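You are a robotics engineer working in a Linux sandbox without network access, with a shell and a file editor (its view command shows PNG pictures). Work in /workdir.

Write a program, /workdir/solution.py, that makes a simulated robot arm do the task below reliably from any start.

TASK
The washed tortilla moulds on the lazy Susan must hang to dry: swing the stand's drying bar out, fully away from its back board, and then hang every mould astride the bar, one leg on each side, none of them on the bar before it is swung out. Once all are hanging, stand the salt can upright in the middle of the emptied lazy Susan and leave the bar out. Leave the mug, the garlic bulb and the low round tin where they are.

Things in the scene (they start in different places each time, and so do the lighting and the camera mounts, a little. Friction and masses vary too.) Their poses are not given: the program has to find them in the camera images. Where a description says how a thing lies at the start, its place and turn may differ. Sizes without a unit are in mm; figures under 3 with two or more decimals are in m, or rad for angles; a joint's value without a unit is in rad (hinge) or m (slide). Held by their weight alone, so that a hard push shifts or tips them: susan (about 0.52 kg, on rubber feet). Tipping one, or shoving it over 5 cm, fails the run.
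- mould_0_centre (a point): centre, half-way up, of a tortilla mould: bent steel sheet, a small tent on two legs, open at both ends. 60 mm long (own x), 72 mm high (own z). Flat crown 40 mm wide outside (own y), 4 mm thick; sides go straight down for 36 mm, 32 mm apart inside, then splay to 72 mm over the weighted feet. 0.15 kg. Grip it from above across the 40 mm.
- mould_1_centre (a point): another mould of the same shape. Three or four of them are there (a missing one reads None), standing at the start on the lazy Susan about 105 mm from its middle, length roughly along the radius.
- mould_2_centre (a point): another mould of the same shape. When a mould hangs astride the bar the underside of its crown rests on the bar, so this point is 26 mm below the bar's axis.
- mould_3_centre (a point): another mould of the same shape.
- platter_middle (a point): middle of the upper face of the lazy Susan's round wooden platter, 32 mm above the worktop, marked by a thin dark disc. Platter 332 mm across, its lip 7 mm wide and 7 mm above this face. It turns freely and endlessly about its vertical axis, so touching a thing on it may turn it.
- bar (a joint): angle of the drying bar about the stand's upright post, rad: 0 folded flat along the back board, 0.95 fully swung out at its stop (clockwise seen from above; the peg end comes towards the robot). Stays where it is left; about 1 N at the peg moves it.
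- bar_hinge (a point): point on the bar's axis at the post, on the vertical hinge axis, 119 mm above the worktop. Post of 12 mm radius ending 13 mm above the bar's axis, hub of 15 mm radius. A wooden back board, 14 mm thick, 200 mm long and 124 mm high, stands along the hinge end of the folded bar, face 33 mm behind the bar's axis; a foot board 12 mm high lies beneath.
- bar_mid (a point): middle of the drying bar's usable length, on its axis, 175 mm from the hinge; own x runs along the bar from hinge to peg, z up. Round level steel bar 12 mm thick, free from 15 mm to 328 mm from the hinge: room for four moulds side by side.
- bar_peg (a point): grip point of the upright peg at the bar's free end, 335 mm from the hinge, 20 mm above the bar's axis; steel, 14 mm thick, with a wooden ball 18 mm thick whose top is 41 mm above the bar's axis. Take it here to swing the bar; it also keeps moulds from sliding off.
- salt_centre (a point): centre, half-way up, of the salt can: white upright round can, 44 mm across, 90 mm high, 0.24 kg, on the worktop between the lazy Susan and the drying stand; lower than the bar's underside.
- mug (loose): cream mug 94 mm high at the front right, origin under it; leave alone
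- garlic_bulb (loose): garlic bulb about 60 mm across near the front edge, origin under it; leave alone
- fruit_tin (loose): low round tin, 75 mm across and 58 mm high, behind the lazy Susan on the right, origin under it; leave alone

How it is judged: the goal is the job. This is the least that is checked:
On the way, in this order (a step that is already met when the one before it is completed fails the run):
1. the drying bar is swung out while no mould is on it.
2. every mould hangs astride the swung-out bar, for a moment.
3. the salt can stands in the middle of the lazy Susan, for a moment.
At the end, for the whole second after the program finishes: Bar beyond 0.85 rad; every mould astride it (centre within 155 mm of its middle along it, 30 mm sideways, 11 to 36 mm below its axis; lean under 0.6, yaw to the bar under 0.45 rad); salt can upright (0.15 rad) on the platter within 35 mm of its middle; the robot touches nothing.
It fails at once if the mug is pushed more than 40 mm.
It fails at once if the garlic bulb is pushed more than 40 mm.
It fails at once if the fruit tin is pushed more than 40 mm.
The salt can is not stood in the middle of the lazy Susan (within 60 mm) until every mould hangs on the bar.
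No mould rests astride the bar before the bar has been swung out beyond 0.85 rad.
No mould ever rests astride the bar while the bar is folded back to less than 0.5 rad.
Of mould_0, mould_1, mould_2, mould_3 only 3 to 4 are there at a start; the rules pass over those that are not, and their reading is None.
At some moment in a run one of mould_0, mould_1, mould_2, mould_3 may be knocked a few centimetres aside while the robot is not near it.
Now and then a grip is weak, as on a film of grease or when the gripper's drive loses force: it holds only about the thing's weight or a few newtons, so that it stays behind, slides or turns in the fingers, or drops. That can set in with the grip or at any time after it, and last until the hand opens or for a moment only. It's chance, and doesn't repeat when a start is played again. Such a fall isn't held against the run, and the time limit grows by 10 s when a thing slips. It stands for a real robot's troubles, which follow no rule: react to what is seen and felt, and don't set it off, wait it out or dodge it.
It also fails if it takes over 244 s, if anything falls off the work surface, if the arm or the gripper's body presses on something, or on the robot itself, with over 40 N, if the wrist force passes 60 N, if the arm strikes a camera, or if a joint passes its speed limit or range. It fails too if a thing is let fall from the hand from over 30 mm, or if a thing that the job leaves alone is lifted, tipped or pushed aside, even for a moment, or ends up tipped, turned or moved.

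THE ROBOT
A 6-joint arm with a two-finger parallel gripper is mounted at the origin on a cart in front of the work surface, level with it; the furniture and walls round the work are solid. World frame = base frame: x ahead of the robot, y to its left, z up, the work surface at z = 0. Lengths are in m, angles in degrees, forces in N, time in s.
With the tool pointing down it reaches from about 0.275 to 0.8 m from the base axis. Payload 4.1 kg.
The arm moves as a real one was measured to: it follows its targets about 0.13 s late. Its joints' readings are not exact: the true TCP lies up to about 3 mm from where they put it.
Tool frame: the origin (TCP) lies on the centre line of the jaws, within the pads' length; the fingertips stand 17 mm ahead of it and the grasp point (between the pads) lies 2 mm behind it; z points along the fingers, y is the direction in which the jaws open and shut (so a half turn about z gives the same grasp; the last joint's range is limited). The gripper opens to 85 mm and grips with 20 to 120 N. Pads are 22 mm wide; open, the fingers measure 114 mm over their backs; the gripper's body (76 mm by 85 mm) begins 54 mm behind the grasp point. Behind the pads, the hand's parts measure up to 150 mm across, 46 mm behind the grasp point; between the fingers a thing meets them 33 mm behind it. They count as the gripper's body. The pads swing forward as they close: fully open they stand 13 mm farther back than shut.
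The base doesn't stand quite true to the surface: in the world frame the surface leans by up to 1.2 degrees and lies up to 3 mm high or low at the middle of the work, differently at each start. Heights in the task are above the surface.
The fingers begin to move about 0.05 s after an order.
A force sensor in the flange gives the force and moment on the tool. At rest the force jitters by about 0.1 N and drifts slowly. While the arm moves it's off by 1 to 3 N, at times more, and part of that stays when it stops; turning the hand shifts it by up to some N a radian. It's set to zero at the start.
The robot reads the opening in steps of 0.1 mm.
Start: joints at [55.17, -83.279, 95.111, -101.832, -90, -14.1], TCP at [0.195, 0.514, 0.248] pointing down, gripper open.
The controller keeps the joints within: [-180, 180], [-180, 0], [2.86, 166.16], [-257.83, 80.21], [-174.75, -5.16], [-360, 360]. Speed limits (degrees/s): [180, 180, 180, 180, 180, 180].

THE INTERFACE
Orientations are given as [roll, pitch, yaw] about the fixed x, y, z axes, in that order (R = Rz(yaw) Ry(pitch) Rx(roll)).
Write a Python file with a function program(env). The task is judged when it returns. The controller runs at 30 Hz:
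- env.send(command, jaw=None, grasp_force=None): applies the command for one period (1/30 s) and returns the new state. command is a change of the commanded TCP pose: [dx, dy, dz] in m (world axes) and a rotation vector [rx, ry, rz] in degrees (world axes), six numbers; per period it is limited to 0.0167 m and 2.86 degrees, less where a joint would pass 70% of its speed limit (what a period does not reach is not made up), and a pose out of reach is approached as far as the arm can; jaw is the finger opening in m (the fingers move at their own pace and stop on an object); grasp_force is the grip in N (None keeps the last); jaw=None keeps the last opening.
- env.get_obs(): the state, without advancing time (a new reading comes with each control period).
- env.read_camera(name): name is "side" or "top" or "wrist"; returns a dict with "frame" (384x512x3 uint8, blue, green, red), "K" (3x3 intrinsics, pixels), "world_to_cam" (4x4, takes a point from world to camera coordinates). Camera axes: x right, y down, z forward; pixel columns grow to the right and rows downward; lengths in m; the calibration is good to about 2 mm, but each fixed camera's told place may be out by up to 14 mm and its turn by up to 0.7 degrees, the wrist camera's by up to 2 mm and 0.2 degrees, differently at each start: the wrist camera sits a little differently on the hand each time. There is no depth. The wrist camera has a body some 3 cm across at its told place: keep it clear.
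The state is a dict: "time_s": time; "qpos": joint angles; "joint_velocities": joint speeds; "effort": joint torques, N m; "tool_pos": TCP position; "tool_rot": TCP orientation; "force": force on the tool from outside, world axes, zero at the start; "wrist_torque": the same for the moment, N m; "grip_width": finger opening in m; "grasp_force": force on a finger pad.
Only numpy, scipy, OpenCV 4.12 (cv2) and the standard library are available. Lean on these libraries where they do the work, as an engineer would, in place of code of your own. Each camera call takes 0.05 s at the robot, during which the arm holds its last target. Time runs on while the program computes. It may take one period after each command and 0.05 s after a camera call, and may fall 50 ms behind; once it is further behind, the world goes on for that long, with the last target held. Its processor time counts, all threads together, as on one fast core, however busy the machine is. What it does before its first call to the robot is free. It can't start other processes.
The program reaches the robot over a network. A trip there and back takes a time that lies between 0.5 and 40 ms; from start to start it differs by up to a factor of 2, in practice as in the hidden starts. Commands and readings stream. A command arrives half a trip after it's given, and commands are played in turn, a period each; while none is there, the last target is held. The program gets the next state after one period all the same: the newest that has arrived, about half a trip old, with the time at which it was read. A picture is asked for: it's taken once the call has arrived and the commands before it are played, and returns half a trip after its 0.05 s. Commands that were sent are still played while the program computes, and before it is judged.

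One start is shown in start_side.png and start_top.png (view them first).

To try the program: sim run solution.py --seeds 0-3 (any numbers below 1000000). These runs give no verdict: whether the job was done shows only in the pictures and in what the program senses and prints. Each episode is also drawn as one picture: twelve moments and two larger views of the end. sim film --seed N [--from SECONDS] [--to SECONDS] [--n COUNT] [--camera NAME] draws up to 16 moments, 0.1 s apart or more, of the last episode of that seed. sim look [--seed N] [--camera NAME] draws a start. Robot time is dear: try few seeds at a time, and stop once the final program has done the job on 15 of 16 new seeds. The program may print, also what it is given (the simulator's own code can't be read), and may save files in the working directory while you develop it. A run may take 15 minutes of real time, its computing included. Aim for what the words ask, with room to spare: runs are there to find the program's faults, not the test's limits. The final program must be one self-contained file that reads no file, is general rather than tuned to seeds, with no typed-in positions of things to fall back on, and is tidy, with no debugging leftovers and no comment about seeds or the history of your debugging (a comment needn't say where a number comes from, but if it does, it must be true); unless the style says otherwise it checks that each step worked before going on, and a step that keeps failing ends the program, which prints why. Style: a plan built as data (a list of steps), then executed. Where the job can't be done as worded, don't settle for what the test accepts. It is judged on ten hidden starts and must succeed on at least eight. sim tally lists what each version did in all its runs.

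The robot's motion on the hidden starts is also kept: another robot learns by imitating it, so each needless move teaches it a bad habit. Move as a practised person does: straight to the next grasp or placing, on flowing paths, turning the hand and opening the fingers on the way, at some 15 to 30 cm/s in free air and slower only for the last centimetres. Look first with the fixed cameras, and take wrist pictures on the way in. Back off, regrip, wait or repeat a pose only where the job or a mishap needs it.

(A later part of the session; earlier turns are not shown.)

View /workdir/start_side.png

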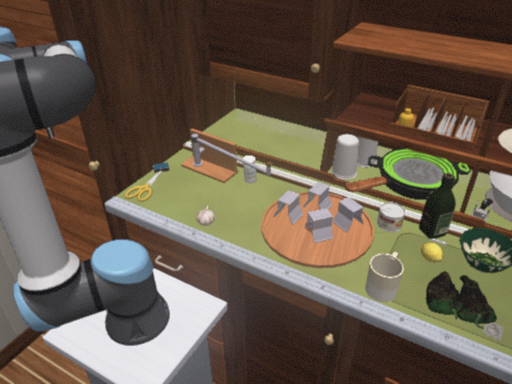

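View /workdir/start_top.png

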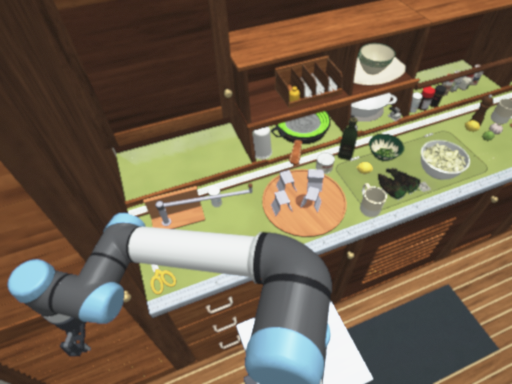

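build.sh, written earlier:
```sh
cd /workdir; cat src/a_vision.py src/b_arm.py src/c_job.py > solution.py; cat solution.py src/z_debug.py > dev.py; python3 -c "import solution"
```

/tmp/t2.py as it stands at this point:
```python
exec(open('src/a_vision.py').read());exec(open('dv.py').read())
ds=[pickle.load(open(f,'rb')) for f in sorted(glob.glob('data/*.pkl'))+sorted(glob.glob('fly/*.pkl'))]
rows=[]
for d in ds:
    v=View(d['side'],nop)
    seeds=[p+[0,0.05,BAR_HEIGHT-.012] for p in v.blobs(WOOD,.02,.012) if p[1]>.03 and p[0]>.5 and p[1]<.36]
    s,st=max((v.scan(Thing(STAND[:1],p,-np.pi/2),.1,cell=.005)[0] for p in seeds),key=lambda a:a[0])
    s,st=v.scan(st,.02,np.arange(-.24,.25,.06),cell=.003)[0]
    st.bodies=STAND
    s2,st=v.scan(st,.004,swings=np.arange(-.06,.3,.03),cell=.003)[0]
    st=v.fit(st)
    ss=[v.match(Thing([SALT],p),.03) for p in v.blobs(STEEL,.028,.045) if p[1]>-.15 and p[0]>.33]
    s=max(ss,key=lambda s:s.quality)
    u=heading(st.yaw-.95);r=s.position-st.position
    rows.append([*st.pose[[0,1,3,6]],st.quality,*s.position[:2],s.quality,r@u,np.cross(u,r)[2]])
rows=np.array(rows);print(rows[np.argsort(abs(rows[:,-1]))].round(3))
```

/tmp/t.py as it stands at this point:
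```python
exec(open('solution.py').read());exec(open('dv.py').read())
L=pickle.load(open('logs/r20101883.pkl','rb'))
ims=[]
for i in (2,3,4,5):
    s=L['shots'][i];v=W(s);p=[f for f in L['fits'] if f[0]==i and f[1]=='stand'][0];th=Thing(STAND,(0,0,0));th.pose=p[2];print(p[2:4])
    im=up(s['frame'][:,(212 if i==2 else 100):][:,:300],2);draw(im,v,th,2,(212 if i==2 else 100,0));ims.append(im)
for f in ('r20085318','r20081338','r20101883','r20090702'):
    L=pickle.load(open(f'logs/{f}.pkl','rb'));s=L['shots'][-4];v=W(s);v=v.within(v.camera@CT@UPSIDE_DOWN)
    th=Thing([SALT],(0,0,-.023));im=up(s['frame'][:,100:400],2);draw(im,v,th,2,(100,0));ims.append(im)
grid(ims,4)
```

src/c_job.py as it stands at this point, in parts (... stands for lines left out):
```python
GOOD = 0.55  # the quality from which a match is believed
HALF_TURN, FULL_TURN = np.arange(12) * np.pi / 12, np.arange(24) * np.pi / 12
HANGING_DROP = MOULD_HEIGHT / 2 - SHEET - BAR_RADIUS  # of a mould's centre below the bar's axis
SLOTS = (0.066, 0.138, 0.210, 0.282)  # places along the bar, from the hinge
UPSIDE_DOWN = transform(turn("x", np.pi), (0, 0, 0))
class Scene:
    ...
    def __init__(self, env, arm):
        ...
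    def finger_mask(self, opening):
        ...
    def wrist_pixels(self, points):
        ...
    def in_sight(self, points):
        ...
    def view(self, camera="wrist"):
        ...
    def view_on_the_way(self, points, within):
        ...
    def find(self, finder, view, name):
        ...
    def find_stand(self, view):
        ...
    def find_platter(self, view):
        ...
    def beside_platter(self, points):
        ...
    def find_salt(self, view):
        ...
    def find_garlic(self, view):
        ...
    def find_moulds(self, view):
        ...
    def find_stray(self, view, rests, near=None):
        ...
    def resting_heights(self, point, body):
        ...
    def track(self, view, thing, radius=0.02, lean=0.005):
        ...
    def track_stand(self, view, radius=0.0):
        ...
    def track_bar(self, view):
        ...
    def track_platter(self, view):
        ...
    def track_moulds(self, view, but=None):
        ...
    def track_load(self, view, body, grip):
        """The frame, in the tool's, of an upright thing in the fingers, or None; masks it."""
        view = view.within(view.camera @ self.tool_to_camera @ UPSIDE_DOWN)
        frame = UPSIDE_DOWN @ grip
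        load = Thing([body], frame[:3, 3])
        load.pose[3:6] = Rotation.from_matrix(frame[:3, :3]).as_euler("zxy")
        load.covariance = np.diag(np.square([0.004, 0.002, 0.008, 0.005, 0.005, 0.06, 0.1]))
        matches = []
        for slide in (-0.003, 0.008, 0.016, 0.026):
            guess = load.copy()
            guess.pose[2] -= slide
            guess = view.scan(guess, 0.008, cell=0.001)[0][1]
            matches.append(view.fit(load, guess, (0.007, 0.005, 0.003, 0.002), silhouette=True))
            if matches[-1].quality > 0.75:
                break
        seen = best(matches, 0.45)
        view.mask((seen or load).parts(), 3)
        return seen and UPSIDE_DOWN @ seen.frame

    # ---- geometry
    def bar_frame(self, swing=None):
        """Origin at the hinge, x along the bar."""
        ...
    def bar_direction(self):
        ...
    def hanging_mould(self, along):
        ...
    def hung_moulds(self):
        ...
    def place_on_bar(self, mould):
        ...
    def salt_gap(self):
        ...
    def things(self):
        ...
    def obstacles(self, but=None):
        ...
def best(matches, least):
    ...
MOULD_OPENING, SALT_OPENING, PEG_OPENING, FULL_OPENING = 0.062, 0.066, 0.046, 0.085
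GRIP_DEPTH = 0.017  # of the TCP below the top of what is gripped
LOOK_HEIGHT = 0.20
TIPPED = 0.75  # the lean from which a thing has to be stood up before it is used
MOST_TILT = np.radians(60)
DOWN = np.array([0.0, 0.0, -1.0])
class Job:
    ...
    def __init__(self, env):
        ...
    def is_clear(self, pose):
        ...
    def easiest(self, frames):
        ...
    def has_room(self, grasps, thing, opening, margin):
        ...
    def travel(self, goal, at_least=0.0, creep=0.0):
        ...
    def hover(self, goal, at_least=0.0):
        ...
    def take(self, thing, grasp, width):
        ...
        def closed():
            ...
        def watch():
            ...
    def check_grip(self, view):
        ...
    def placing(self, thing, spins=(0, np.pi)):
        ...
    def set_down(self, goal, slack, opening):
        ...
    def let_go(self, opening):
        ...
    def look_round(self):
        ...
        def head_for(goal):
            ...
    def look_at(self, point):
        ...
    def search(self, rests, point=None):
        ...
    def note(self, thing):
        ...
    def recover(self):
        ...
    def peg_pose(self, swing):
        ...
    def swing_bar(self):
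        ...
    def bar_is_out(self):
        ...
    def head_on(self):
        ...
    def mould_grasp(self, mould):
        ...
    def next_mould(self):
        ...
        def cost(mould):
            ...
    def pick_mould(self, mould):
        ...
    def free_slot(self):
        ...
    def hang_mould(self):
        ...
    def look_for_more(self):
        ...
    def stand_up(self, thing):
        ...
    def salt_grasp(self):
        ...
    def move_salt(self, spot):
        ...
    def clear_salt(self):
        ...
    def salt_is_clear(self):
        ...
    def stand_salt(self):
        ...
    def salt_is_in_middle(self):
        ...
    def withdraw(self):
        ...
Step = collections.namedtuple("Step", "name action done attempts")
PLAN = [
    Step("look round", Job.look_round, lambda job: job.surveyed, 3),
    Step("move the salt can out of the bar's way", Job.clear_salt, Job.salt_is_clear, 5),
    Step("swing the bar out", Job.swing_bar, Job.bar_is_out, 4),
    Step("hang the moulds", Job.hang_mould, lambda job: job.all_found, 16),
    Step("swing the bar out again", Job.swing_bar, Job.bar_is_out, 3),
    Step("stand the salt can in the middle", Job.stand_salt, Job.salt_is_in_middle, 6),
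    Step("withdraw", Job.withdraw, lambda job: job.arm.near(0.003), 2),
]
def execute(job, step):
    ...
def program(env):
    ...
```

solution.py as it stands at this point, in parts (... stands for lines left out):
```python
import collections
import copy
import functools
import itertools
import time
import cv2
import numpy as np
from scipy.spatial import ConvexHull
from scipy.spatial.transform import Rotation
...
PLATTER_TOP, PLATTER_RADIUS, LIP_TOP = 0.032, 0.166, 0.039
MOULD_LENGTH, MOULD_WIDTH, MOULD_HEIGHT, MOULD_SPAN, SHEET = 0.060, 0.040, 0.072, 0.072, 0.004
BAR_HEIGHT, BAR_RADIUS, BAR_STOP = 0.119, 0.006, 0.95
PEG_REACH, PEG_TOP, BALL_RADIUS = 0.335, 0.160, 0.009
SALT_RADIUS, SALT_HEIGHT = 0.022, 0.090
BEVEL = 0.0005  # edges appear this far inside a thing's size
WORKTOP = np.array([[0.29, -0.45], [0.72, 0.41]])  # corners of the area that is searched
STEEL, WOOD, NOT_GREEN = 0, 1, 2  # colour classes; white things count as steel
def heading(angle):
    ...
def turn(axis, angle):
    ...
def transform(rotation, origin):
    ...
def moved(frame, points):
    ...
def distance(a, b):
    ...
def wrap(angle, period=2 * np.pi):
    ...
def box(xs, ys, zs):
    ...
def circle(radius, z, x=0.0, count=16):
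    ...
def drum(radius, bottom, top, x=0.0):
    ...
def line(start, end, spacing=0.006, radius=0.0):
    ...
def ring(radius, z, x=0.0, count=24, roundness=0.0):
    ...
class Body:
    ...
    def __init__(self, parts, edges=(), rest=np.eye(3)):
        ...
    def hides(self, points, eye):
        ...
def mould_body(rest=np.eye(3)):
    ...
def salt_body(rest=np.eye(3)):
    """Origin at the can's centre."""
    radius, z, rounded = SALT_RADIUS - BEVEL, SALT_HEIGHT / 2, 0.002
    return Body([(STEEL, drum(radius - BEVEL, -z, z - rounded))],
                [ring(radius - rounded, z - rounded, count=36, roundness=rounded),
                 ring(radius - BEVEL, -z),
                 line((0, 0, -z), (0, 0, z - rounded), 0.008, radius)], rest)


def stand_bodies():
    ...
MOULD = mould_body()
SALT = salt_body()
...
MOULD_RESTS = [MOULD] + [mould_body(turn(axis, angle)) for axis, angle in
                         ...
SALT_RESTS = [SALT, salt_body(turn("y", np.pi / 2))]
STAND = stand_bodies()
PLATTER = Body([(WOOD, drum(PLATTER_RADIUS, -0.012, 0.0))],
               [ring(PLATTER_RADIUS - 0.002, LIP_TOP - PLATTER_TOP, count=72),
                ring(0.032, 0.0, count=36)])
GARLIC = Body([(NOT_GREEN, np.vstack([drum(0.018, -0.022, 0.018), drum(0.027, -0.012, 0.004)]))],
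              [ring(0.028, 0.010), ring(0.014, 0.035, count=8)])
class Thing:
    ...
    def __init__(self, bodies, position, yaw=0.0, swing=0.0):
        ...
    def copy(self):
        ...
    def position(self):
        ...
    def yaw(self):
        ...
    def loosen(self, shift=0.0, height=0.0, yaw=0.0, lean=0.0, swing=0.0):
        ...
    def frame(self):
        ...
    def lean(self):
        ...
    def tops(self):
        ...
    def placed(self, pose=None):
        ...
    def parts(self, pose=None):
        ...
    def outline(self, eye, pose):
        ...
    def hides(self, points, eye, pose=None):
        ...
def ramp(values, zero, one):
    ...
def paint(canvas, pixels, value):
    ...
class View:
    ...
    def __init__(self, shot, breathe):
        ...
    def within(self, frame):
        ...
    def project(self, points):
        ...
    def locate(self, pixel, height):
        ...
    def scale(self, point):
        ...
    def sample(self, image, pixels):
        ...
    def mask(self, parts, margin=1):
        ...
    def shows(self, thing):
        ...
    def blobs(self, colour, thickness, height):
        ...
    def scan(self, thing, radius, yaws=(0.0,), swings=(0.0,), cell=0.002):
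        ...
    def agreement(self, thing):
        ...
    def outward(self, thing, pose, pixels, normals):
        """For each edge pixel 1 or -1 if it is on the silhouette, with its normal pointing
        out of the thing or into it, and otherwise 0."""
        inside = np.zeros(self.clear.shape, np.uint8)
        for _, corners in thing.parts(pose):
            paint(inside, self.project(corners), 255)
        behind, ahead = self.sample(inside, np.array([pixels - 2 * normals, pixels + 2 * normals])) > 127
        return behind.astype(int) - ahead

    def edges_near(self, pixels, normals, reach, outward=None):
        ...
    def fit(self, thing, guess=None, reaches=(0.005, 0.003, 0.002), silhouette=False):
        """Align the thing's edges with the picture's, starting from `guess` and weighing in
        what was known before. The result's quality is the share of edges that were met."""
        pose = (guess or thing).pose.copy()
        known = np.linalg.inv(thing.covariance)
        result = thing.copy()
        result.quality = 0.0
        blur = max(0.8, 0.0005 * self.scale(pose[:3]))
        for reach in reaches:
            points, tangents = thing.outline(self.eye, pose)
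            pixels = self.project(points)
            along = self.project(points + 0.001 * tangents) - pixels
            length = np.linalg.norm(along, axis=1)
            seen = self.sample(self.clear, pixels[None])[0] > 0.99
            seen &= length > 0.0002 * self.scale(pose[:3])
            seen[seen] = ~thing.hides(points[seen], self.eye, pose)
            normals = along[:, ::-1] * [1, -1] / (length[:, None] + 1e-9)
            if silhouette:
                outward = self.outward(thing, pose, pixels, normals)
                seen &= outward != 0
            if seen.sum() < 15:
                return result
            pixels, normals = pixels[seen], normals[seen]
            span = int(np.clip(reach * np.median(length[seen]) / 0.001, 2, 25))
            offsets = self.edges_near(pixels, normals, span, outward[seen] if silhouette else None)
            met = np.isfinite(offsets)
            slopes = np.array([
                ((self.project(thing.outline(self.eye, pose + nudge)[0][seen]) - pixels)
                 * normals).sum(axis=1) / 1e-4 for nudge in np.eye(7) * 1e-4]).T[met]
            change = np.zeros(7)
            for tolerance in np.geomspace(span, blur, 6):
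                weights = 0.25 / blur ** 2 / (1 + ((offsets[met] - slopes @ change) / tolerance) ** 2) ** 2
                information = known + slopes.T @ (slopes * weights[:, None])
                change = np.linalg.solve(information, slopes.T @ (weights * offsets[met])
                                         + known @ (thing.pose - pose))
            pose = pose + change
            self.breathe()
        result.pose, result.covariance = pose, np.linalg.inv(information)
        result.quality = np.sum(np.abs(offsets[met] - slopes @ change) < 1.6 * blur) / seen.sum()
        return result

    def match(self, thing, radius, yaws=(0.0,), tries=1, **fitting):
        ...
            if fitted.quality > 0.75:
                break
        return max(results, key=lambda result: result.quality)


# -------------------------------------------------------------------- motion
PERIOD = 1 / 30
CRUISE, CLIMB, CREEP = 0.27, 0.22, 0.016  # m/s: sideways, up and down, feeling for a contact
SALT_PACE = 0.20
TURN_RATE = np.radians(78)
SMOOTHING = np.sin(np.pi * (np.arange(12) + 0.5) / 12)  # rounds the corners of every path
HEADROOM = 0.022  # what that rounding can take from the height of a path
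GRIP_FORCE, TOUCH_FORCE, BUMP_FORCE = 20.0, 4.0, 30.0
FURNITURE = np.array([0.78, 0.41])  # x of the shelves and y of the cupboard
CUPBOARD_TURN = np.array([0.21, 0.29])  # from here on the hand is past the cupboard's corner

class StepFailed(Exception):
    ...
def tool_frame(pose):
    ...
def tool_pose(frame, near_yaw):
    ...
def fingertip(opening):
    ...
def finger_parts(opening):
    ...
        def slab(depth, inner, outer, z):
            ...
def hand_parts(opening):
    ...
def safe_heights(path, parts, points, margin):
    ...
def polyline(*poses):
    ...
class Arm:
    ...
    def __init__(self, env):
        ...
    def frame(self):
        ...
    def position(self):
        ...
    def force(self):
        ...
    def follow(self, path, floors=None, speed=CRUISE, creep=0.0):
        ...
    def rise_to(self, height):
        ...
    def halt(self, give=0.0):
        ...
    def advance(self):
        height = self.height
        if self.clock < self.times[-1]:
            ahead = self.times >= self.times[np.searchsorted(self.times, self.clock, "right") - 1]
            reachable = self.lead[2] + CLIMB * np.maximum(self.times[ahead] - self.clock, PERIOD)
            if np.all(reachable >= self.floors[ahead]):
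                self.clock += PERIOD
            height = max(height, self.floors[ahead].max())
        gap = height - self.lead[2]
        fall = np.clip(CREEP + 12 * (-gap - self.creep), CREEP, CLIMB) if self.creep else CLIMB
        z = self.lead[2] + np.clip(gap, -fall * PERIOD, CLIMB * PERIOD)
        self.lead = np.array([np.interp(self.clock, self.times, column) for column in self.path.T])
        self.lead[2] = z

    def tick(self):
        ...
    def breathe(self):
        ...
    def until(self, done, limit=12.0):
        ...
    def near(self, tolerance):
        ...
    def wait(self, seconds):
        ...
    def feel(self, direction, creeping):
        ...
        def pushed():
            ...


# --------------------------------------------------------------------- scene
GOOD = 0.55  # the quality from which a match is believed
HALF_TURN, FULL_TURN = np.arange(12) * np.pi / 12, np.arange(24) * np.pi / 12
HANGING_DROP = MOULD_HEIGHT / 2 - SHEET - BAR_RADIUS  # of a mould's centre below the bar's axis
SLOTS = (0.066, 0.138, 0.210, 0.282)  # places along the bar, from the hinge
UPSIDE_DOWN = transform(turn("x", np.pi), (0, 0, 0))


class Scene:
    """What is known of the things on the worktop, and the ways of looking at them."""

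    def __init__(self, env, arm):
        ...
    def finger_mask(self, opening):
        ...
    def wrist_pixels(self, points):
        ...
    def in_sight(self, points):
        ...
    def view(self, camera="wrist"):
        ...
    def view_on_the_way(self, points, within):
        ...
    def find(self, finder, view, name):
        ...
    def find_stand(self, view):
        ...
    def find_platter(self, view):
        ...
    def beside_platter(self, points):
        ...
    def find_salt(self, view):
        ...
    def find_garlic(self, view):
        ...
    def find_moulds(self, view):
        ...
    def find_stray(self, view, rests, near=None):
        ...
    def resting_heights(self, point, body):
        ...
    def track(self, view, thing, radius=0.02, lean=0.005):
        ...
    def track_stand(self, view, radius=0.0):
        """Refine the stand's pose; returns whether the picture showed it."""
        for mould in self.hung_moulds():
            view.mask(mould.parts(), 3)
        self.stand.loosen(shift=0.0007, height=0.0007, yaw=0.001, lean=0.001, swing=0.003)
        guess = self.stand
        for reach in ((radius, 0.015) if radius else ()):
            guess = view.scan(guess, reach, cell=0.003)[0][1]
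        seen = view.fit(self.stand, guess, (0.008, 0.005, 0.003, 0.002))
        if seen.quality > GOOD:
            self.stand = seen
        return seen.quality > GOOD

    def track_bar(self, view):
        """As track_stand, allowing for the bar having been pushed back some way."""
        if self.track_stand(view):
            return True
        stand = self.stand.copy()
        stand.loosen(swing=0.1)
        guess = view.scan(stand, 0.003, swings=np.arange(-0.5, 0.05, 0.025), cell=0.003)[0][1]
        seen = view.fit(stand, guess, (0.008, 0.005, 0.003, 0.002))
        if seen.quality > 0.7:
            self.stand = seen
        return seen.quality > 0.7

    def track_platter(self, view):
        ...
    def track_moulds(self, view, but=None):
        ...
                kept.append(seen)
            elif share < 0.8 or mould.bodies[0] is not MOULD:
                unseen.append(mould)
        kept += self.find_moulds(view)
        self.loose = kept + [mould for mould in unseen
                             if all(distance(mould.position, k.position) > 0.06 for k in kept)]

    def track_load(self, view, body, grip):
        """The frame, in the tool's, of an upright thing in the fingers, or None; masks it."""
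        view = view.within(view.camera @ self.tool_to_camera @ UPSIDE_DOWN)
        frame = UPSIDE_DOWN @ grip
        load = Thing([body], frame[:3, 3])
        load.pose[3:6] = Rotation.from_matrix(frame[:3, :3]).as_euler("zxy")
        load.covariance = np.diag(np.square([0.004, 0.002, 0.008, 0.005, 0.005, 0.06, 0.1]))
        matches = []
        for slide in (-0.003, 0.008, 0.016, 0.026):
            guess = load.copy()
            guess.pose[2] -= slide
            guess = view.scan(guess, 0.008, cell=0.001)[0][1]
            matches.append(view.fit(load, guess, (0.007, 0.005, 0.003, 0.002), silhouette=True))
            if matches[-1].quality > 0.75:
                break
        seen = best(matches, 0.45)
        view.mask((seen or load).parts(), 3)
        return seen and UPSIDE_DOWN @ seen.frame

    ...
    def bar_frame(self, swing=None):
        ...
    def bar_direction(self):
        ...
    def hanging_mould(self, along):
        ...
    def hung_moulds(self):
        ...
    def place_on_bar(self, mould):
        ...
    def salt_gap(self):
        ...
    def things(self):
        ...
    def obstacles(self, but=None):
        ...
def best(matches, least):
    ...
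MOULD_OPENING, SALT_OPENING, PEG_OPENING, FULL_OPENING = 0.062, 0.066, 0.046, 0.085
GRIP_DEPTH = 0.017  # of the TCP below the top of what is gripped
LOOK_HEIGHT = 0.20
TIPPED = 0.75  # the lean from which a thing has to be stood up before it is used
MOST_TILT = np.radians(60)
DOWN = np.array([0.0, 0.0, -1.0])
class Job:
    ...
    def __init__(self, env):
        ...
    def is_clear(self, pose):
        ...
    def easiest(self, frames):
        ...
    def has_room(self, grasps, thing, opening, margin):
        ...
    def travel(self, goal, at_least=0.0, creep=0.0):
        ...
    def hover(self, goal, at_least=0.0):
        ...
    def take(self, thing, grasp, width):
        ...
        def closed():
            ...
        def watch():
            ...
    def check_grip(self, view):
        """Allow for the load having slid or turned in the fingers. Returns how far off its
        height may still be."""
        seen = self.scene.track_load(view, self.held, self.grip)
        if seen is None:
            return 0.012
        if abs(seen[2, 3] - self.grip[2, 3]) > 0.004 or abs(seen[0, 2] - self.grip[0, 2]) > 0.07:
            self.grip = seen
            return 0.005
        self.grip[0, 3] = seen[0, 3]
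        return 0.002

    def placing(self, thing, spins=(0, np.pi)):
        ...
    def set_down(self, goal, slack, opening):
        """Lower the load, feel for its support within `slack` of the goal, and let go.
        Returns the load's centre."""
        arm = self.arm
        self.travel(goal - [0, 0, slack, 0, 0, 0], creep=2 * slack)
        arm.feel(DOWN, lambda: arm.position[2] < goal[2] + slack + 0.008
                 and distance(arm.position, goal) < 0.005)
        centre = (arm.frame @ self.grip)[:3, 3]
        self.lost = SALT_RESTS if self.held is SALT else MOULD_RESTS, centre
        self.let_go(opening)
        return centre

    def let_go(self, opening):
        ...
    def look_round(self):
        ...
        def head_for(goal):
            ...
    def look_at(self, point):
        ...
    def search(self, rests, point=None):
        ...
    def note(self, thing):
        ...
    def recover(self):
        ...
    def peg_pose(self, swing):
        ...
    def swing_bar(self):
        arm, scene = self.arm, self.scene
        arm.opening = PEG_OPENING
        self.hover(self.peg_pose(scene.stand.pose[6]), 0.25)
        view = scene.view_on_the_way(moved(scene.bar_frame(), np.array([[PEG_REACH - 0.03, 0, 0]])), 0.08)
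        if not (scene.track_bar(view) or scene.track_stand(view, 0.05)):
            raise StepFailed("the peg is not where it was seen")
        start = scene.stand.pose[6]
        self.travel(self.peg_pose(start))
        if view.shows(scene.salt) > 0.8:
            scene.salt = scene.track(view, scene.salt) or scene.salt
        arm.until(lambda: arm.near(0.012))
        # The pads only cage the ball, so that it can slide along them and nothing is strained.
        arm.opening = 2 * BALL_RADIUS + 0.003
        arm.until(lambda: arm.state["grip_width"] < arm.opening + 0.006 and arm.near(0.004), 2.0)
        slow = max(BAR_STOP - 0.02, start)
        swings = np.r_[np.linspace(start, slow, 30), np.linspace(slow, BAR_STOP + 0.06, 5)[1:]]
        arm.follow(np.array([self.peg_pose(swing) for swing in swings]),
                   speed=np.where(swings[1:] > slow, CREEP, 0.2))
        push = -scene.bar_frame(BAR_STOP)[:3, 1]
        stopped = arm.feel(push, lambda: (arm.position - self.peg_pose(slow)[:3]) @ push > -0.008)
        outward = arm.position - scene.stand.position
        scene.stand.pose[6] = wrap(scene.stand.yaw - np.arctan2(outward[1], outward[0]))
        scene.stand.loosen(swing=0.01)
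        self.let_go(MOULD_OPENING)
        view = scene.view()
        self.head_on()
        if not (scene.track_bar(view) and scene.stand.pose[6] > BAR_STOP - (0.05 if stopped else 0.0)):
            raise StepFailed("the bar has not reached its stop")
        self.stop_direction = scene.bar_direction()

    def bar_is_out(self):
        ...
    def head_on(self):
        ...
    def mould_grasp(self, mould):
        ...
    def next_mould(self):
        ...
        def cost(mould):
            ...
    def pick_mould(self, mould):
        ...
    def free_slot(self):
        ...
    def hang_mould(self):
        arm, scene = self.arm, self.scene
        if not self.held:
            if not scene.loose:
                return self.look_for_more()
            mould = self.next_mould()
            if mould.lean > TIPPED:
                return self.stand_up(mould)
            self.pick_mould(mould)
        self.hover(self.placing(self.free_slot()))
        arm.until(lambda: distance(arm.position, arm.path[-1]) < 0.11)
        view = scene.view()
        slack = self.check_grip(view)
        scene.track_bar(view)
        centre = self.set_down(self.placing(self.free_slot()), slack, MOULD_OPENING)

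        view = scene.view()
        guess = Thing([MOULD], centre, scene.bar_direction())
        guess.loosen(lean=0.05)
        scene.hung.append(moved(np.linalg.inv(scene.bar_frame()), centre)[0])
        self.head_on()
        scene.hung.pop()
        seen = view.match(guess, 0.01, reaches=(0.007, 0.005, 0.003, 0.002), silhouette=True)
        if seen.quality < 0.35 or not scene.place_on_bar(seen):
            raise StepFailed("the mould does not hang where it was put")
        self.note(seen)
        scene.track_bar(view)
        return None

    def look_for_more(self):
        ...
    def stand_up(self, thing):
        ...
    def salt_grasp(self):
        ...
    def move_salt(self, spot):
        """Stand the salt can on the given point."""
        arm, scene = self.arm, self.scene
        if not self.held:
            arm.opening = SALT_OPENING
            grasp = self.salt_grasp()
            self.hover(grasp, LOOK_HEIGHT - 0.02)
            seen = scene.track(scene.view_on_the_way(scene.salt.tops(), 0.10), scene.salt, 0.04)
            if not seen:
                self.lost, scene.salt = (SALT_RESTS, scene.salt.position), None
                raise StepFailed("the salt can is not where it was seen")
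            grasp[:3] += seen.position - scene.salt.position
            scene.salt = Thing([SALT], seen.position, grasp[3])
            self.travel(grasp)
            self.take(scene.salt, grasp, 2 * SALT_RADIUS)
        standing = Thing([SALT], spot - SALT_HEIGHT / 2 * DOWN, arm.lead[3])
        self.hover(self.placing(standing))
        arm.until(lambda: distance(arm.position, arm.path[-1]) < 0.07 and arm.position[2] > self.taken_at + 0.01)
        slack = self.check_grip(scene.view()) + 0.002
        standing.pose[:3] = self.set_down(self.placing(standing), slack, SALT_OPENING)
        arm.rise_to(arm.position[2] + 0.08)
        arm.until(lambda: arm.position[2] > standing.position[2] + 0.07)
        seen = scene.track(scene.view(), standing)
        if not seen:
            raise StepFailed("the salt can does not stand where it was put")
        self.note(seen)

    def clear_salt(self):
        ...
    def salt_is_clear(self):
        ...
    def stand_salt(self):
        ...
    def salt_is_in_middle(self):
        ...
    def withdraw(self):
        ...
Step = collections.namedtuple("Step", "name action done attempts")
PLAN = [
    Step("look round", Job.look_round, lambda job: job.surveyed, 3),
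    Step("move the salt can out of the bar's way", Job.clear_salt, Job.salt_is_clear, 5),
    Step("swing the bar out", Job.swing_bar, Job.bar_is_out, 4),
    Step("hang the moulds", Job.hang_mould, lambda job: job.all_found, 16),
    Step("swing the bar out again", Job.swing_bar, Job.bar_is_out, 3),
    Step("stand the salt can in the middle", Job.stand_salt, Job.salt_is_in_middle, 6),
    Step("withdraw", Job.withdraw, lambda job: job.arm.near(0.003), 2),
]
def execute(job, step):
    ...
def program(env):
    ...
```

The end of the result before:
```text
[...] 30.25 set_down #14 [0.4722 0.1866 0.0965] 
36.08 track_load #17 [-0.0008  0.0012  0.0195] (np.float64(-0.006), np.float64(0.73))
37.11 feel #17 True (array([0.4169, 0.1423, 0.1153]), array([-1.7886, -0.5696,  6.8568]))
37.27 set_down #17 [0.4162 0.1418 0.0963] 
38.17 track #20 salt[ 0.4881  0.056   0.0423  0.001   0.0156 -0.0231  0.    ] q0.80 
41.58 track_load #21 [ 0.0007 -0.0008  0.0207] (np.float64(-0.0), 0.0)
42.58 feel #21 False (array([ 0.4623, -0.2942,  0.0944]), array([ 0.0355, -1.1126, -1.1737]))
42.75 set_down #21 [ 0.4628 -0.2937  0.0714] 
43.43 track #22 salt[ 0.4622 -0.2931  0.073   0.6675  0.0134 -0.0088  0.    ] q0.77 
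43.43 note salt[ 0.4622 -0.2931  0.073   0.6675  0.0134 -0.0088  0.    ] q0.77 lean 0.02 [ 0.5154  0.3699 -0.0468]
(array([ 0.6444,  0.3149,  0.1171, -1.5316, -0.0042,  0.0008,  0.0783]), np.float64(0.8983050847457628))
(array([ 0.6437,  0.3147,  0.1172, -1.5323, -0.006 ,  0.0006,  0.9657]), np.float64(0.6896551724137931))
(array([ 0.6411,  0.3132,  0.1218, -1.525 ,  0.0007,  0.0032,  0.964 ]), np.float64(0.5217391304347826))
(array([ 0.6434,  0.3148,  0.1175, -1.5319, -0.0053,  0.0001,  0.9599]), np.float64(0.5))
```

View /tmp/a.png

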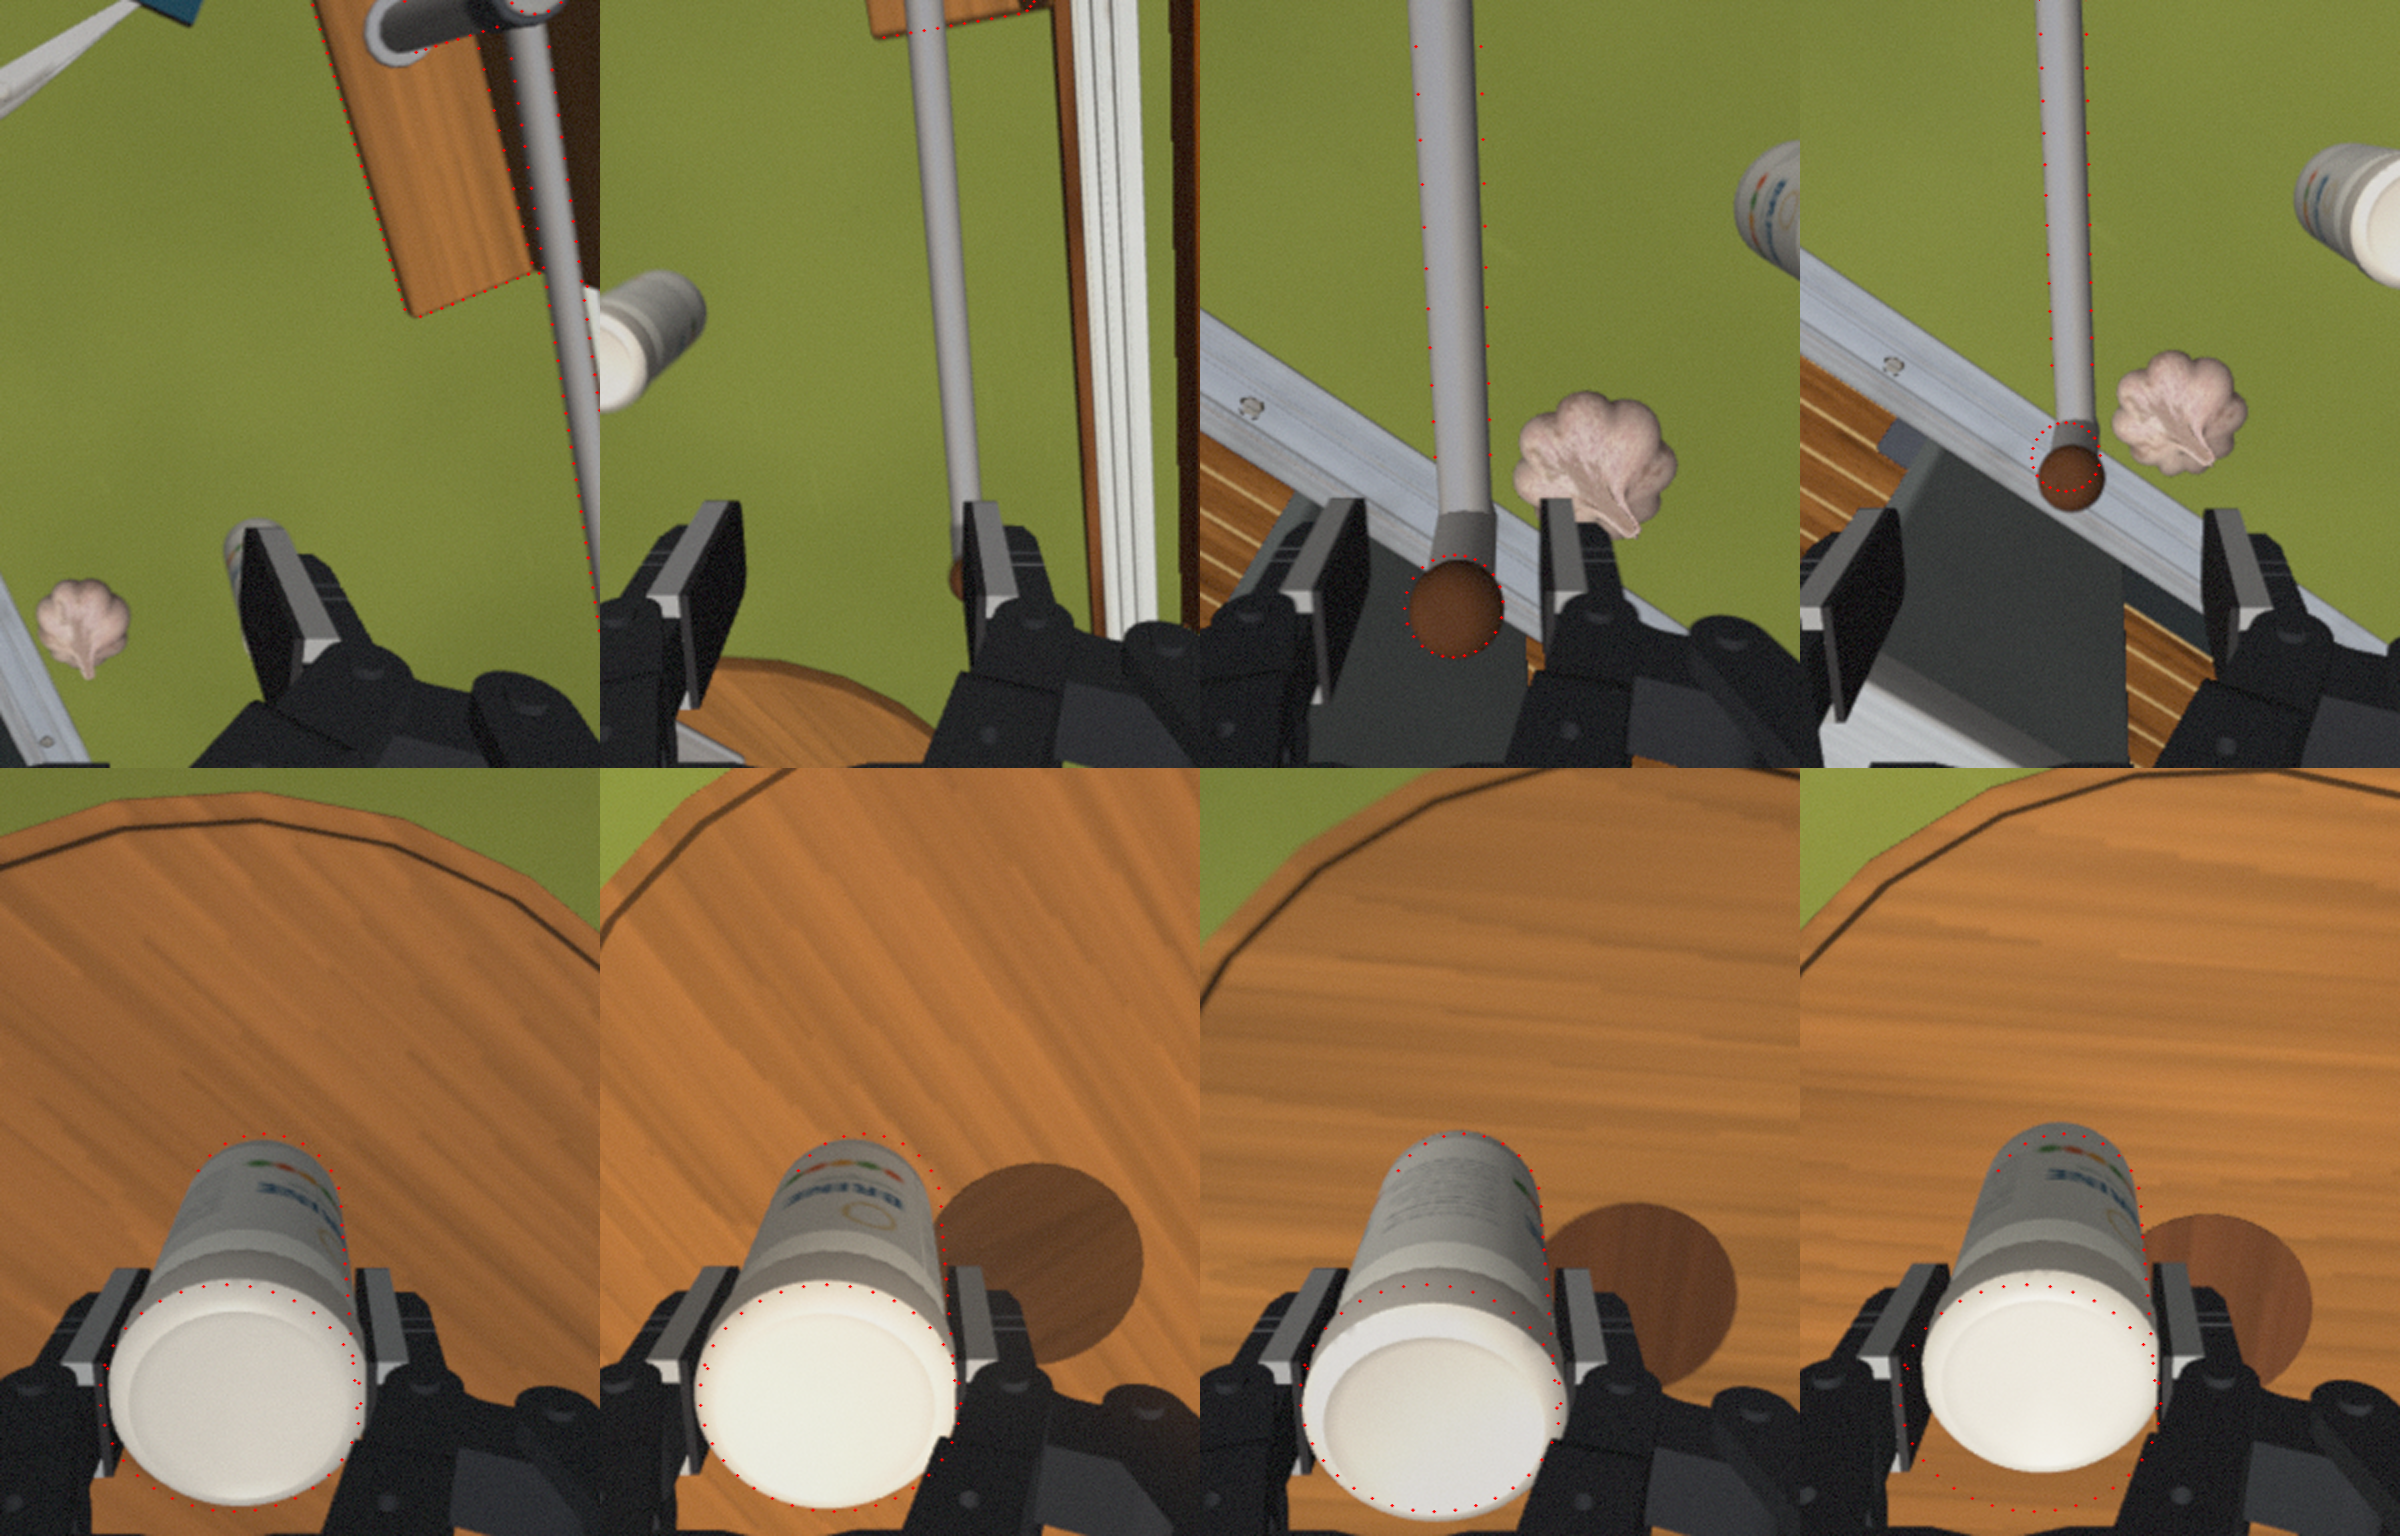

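```bash
cd /workdir; python3 - <<'E'
def sub(f,*pairs):
    s=open(f).read()
    for a,b in pairs:
        assert a in s,a
        s=s.replace(a,b)
    open(f,'w').write(s)
sub('src/a_vision.py',
("drum(radius - BEVEL, -z, z - rounded)","drum(radius - BEVEL, -z, z - rounded / 2)"),
("""        behind, ahead = self.sample(inside, np.array([pixels - 2 * normals, pixels + 2 * normals])) > 127
""","""        aside = normals * 0.0015 * self.scale(pose[:3])
        behind, ahead = self.sample(inside, np.array([pixels - aside, pixels + aside])) > 127
"""),
("""            met = np.isfinite(offsets)
""","""            if silhouette:
                offsets -= outward[seen] * BEVEL * self.scale(pose[:3])
            met = np.isfinite(offsets)
"""))
sub('src/b_arm.py',
("""CRUISE, CLIMB, CREEP = 0.27, 0.22, 0.016  # m/s: sideways, up and down, feeling for a contact
SALT_PACE = 0.20
""","""CRUISE, CLIMB = 0.27, 0.22  # m/s sideways, and up and down
GENTLE = 0.20  # m/s with the tall salt can, and with the bar
LOWER, LOWER_ZONE = 0.04, 0.022  # m/s and m of the last stretch down with a load
CREEP = 0.014  # m/s where a contact is expected
"""),
("""        fall = np.clip(CREEP + 12 * (-gap - self.creep), CREEP, CLIMB) if self.creep else CLIMB
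        z = self.lead[2] + np.clip(gap, -fall * PERIOD, CLIMB * PERIOD)""","""        fall = CLIMB * PERIOD
        if self.creep:
            left = self.lead[2] - self.height - self.creep
            fall = min(fall, max(left - LOWER_ZONE, LOWER * PERIOD), max(left, CREEP * PERIOD))
        z = self.lead[2] + np.clip(height - self.lead[2], -fall, CLIMB * PERIOD)"""),
("        gap = height - self.lead[2]\n",""))
sub('src/c_job.py',
("SALT_PACE","GENTLE"),("CREEP, 0.2))","CREEP, GENTLE))"),
("""        self.stand.loosen(shift=0.0007, height=0.0007, yaw=0.001, lean=0.001, swing=0.003)
        guess = self.stand
        for reach in ((radius, 0.015) if radius else ()):
            guess = view.scan(guess, reach, cell=0.003)[0][1]
        seen = view.fit(self.stand, guess, (0.008, 0.005, 0.003, 0.002))
        if seen.quality > GOOD:
            self.stand = seen
        return seen.quality > GOOD
""","""        self.stand.loosen(shift=0.0012, height=0.002, yaw=0.002, lean=0.003, swing=0.003)
        guess = view.scan(self.stand, radius, cell=0.003)[0][1] if radius else self.stand
        matches = [view.fit(self.stand, guess, STAND_REACHES)]
        if radius or matches[0].quality < 0.85:
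            matches.append(view.fit(self.stand, view.scan(guess, 0.012)[0][1], STAND_REACHES))
        seen = best(matches, GOOD)
        self.stand = seen or self.stand
        return seen is not None
"""),
("view.fit(stand, guess, (0.008, 0.005, 0.003, 0.002))","view.fit(stand, guess, STAND_REACHES)"),
("UPSIDE_DOWN = tr","STAND_REACHES = (0.008, 0.005, 0.003, 0.002)\nUPSIDE_DOWN = tr"),
("[0.004, 0.002, 0.008, 0.005, 0.005, 0.06, 0.1]","[0.002, 0.002, 0.008, 0.005, 0.005, 0.06, 0.1]"),
("if matches[-1].quality > 0.75:\n                break\n        seen","if matches[-1].quality > 0.85:\n                break\n        seen"),
("""        arm.opening = PEG_OPENING
        self.hover(self.peg_pose(scene.stand.pose[6]), 0.25)
        view = scene.view_on_the_way(moved(scene.bar_frame(), np.array([[PEG_REACH - 0.03, 0, 0]])), 0.08)
""","""        self.hover(self.peg_pose(scene.stand.pose[6]), 0.24)
        arm.height += 0.015
        view = scene.view_on_the_way(arm.path[-1, :3] + circle(0.012, 0.0), 0.10)
        arm.opening = PEG_OPENING
"""),
("""        if not (scene.track_bar(view) and scene.stand.pose[6] > BAR_STOP - (0.05 if stopped else 0.0)):
""","""        seen = scene.track_stand(view)
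        if scene.stand.pose[6] < BAR_STOP - 0.05 or not (stopped or seen):
"""),
("""        scene.hung.pop()
""","""        scene.hung.pop()
        for mould in scene.hung_moulds():
            view.mask(mould.parts(), 5)
"""),
("""        self.note(seen)
        scene.track_bar(view)
""","""        self.note(seen)
"""),
("> 0.004 or abs(seen[0, 2]","> 0.003 or abs(seen[0, 2]"),
("            return 0.005\n","            return 0.004\n"),
("goal[2] + slack + 0.008","goal[2] + slack + LOWER_ZONE - 0.005"),
("self.travel(goal - [0, 0, slack, 0, 0, 0], creep=2 * slack)","self.travel(goal - [0, 0, slack, 0, 0, 0], creep=2 * slack + 0.003)"),
)
E
sh build.sh
cat > /tmp/t.py <<'E'
exec(open('solution.py').read());exec(open('dv.py').read())
class A: breathe=staticmethod(nop)
sc=Scene.__new__(Scene);sc.tool_to_camera=CT
for f in ('r20085318','r20081338','r20101883','r20090702'):
    L=pickle.load(open(f'logs/{f}.pkl','rb'))
    for m in L['msgs']:
        if 'track_load' in m:
            i=int(m.split('#')[1].split()[0]);s=L['shots'][i];salt=s['obs']['grip_width']>.041
            v=W(s);v.clear[378:]=0
            g=UPSIDE_DOWN@transform(np.eye(3),(0,0,-.023 if salt else -.019));Q=[]
            _f=View.fit
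            def ff(*a,**k): r=_f(*a,**k);Q.append((round(r.quality,2),round(-r.pose[2]*1000,1)));return r
            View.fit=ff
            r=sc.track_load(v,SALT if salt else MOULD,g);View.fit=_f
            print(f,i,salt,None if r is None else (r[:3,3]*1000).round(1),None if r is None else r[0,2].round(3),np.array(Q).tolist())
E
OPENBLAS_NUM_THREADS=1 python3 /tmp/t.py
```

```text
r20085318 6 False [-2.1  0.4 17.1] 0.019 [[0.7, 17.1], [0.71, 17.1], [0.71, 17.1], [0.71, 17.2]]
r20085318 9 False [-2.5  0.5 17.5] 0.006 [[0.74, 17.5], [0.74, 17.6], [0.74, 17.6], [0.74, 17.7]]
r20085318 12 False [-2.3  0.5 17.6] 0.004 [[0.74, 17.6], [0.71, 17.7], [0.74, 17.7], [0.74, 17.7]]
r20085318 16 True [-1.   0.8 24.7] 0.047 [[0.74, 24.7], [0.74, 24.7], [0.73, 24.1], [0.7, 24.7]]
r20081338 6 False [-1.4 -0.5 15.5] 0.03 [[0.76, 15.5], [0.76, 15.5], [0.68, 15.5], [0.68, 15.6]]
r20081338 9 False [-2.  -0.6 16.1] 0.027 [[0.81, 16.1], [0.75, 16.2], [0.72, 16.3], [0.73, 16.3]]
r20081338 12 False [-1.6 -0.9 16.2] 0.008 [[0.61, 16.2], [0.59, 16.2], [0.59, 16.2], [0.53, 16.3]]
r20081338 16 True [-0.6 -0.9 23.9] 0.05 [[0.65, 23.9], [0.65, 23.9], [0.59, 23.8], [0.5, 16.2]]
r20101883 8 False [-2.7  0.2 18.1] 0.012 [[0.79, 18.1], [0.76, 18.3], [0.79, 18.2], [0.79, 18.3]]
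r20101883 11 False [-1.6  0.4 18.1] -0.001 [[0.71, 18.1], [0.73, 18.1], [0.73, 18.3], [0.71, 18.5]]
r20101883 14 False [-2.   0.2 18.4] 0.002 [[0.5, 18.4], [0.51, 18.4], [0.51, 18.4], [0.51, 18.5]]
r20101883 17 False [-1.5  1.3 22.9] 0.037 [[0.6, 18.9], [0.61, 22.9], [0.61, 23.0], [0.57, 19.1]]
r20101883 21 True [-0.3 -0.1 22.4] -0.012 [[0.7, 22.4], [0.67, 22.4], [0.63, 22.4], [0.67, 22.4]]
r20090702 6 False [-1.3  1.1 17. ] 0.02 [[0.82, 17.0], [0.82, 17.1], [0.79, 17.1], [0.71, 16.8]]
r20090702 9 False [-1.7  1.  17.6] 0.01 [[0.65, 17.6], [0.62, 17.5], [0.63, 17.6], [0.62, 17.6]]
r20090702 12 False [-2.3  0.  17.8] -0.005 [[0.82, 17.8], [0.81, 18.0], [0.78, 18.0], [0.78, 18.1]]
r20090702 15 False [-1.8 -0.2 16.8] 0.001 [[0.68, 16.8], [0.68, 16.8], [0.68, 16.9], [0.68, 17.0]]
r20090702 19 True [ 0.4  0.7 32.5] 0.014 [[0.67, 32.5], [0.67, 32.5], [0.67, 32.5], [0.46, 25.6]]
```

```bash
cd /workdir; cat > sub.py <<'E'
def sub(f,*pairs):
    f='/workdir/src/'+f;s=open(f).read()
    for a,b in pairs:
        assert a in s,a
        s=s.replace(a,b)
    open(f,'w').write(s)
E
python3 - <<'E'
from sub import sub
sub('a_vision.py',("""            if silhouette:
                offsets -= outward[seen] * BEVEL * self.scale(pose[:3])
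""",""))
sub('c_job.py',("""        view.mask((seen or load).parts(), 3)
        return seen and UPSIDE_DOWN @ seen.frame
""","""        view.mask((seen or load).parts(), 3)
        if seen is None:
            return None
        seen.pose[2] -= 0.0025  # a silhouette is wider than the edges, so it seems nearer
        return UPSIDE_DOWN @ seen.frame
"""),("if matches[-1].quality > 0.85:\n                break\n        seen","if matches[-1].quality > 0.8:\n                break\n        seen"))
E
cat > run.sh <<'E'
sim run ${2:-dev.py} --seeds $1 | grep -v drawn | sed 's/peaks (forces.*limit)//' | grep -v "printed:" 
E
sh build.sh; time sh run.sh 4-11
```

```text
seed 4: ran (43.86 s, 0.14 s of it while the program computed)
  : {'wrist_N': 17.76, 'joint_speed': 0.33}
    35.3 s, stand the salt can in the middle: the salt can is not where it was seen
    Done: 4 moulds hang on the bar and the salt can stands in the middle.
    LOG /workdir/logs/r20385546.pkl
seed 5: ran (36.46 s, 0.12 s of it while the program computed)
  : {'wrist_N': 13.95, 'joint_speed': 0.44}
    Done: 3 moulds hang on the bar and the salt can stands in the middle.
    LOG /workdir/logs/r20370561.pkl
seed 6: ran (37.18 s, 0.18 s of it while the program computed)
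  : {'wrist_N': 13.54, 'joint_speed': 0.48}
    Done: 3 moulds hang on the bar and the salt can stands in the middle.
    LOG /workdir/logs/r20383950.pkl
seed 7: ran (35.55 s, 0.18 s of it while the program computed)
  : {'wrist_N': 13.08, 'joint_speed': 0.49}
    Done: 3 moulds hang on the bar and the salt can stands in the middle.
    LOG /workdir/logs/r20366274.pkl
seed 8: stopped at 18.25 s: the force at the wrist passed 60 N (18.25 s)
  : {'wrist_N': 63.57, 'joint_speed': 0.38}
    16.8 s, hang the moulds: the mould is not where it was seen
    18.2 s, hang the moulds: the hand ran into something
seed 9: ran (46.57 s, 0.07 s of it while the program computed)
  : {'wrist_N': 17.18, 'joint_speed': 0.52}
    38.0 s, stand the salt can in the middle: the load slipped from the fingers
    Done: 4 moulds hang on the bar and the salt can stands in the middle.
    LOG /workdir/logs/r20489846.pkl
seed 10: ran (47.2 s, 0.15 s of it while the program computed)
  : {'wrist_N': 14.28, 'joint_speed': 0.56}
    17.5 s, hang the moulds: the load slipped from the fingers
    Done: 4 moulds hang on the bar and the salt can stands in the middle.
    LOG /workdir/logs/r20523905.pkl
seed 11: ran (39.82 s, 0.13 s of it while the program computed)
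  : {'wrist_N': 11.43, 'joint_speed': 0.52}
    31.5 s, stand the salt can in the middle: the salt can is not where it was seen
    Done: 3 moulds hang on the bar and the salt can stands in the middle.
    LOG /workdir/logs/r20471440.pkl
8 run

real	4m6.167s
user	0m0.046s
sys	0m0.010s
```

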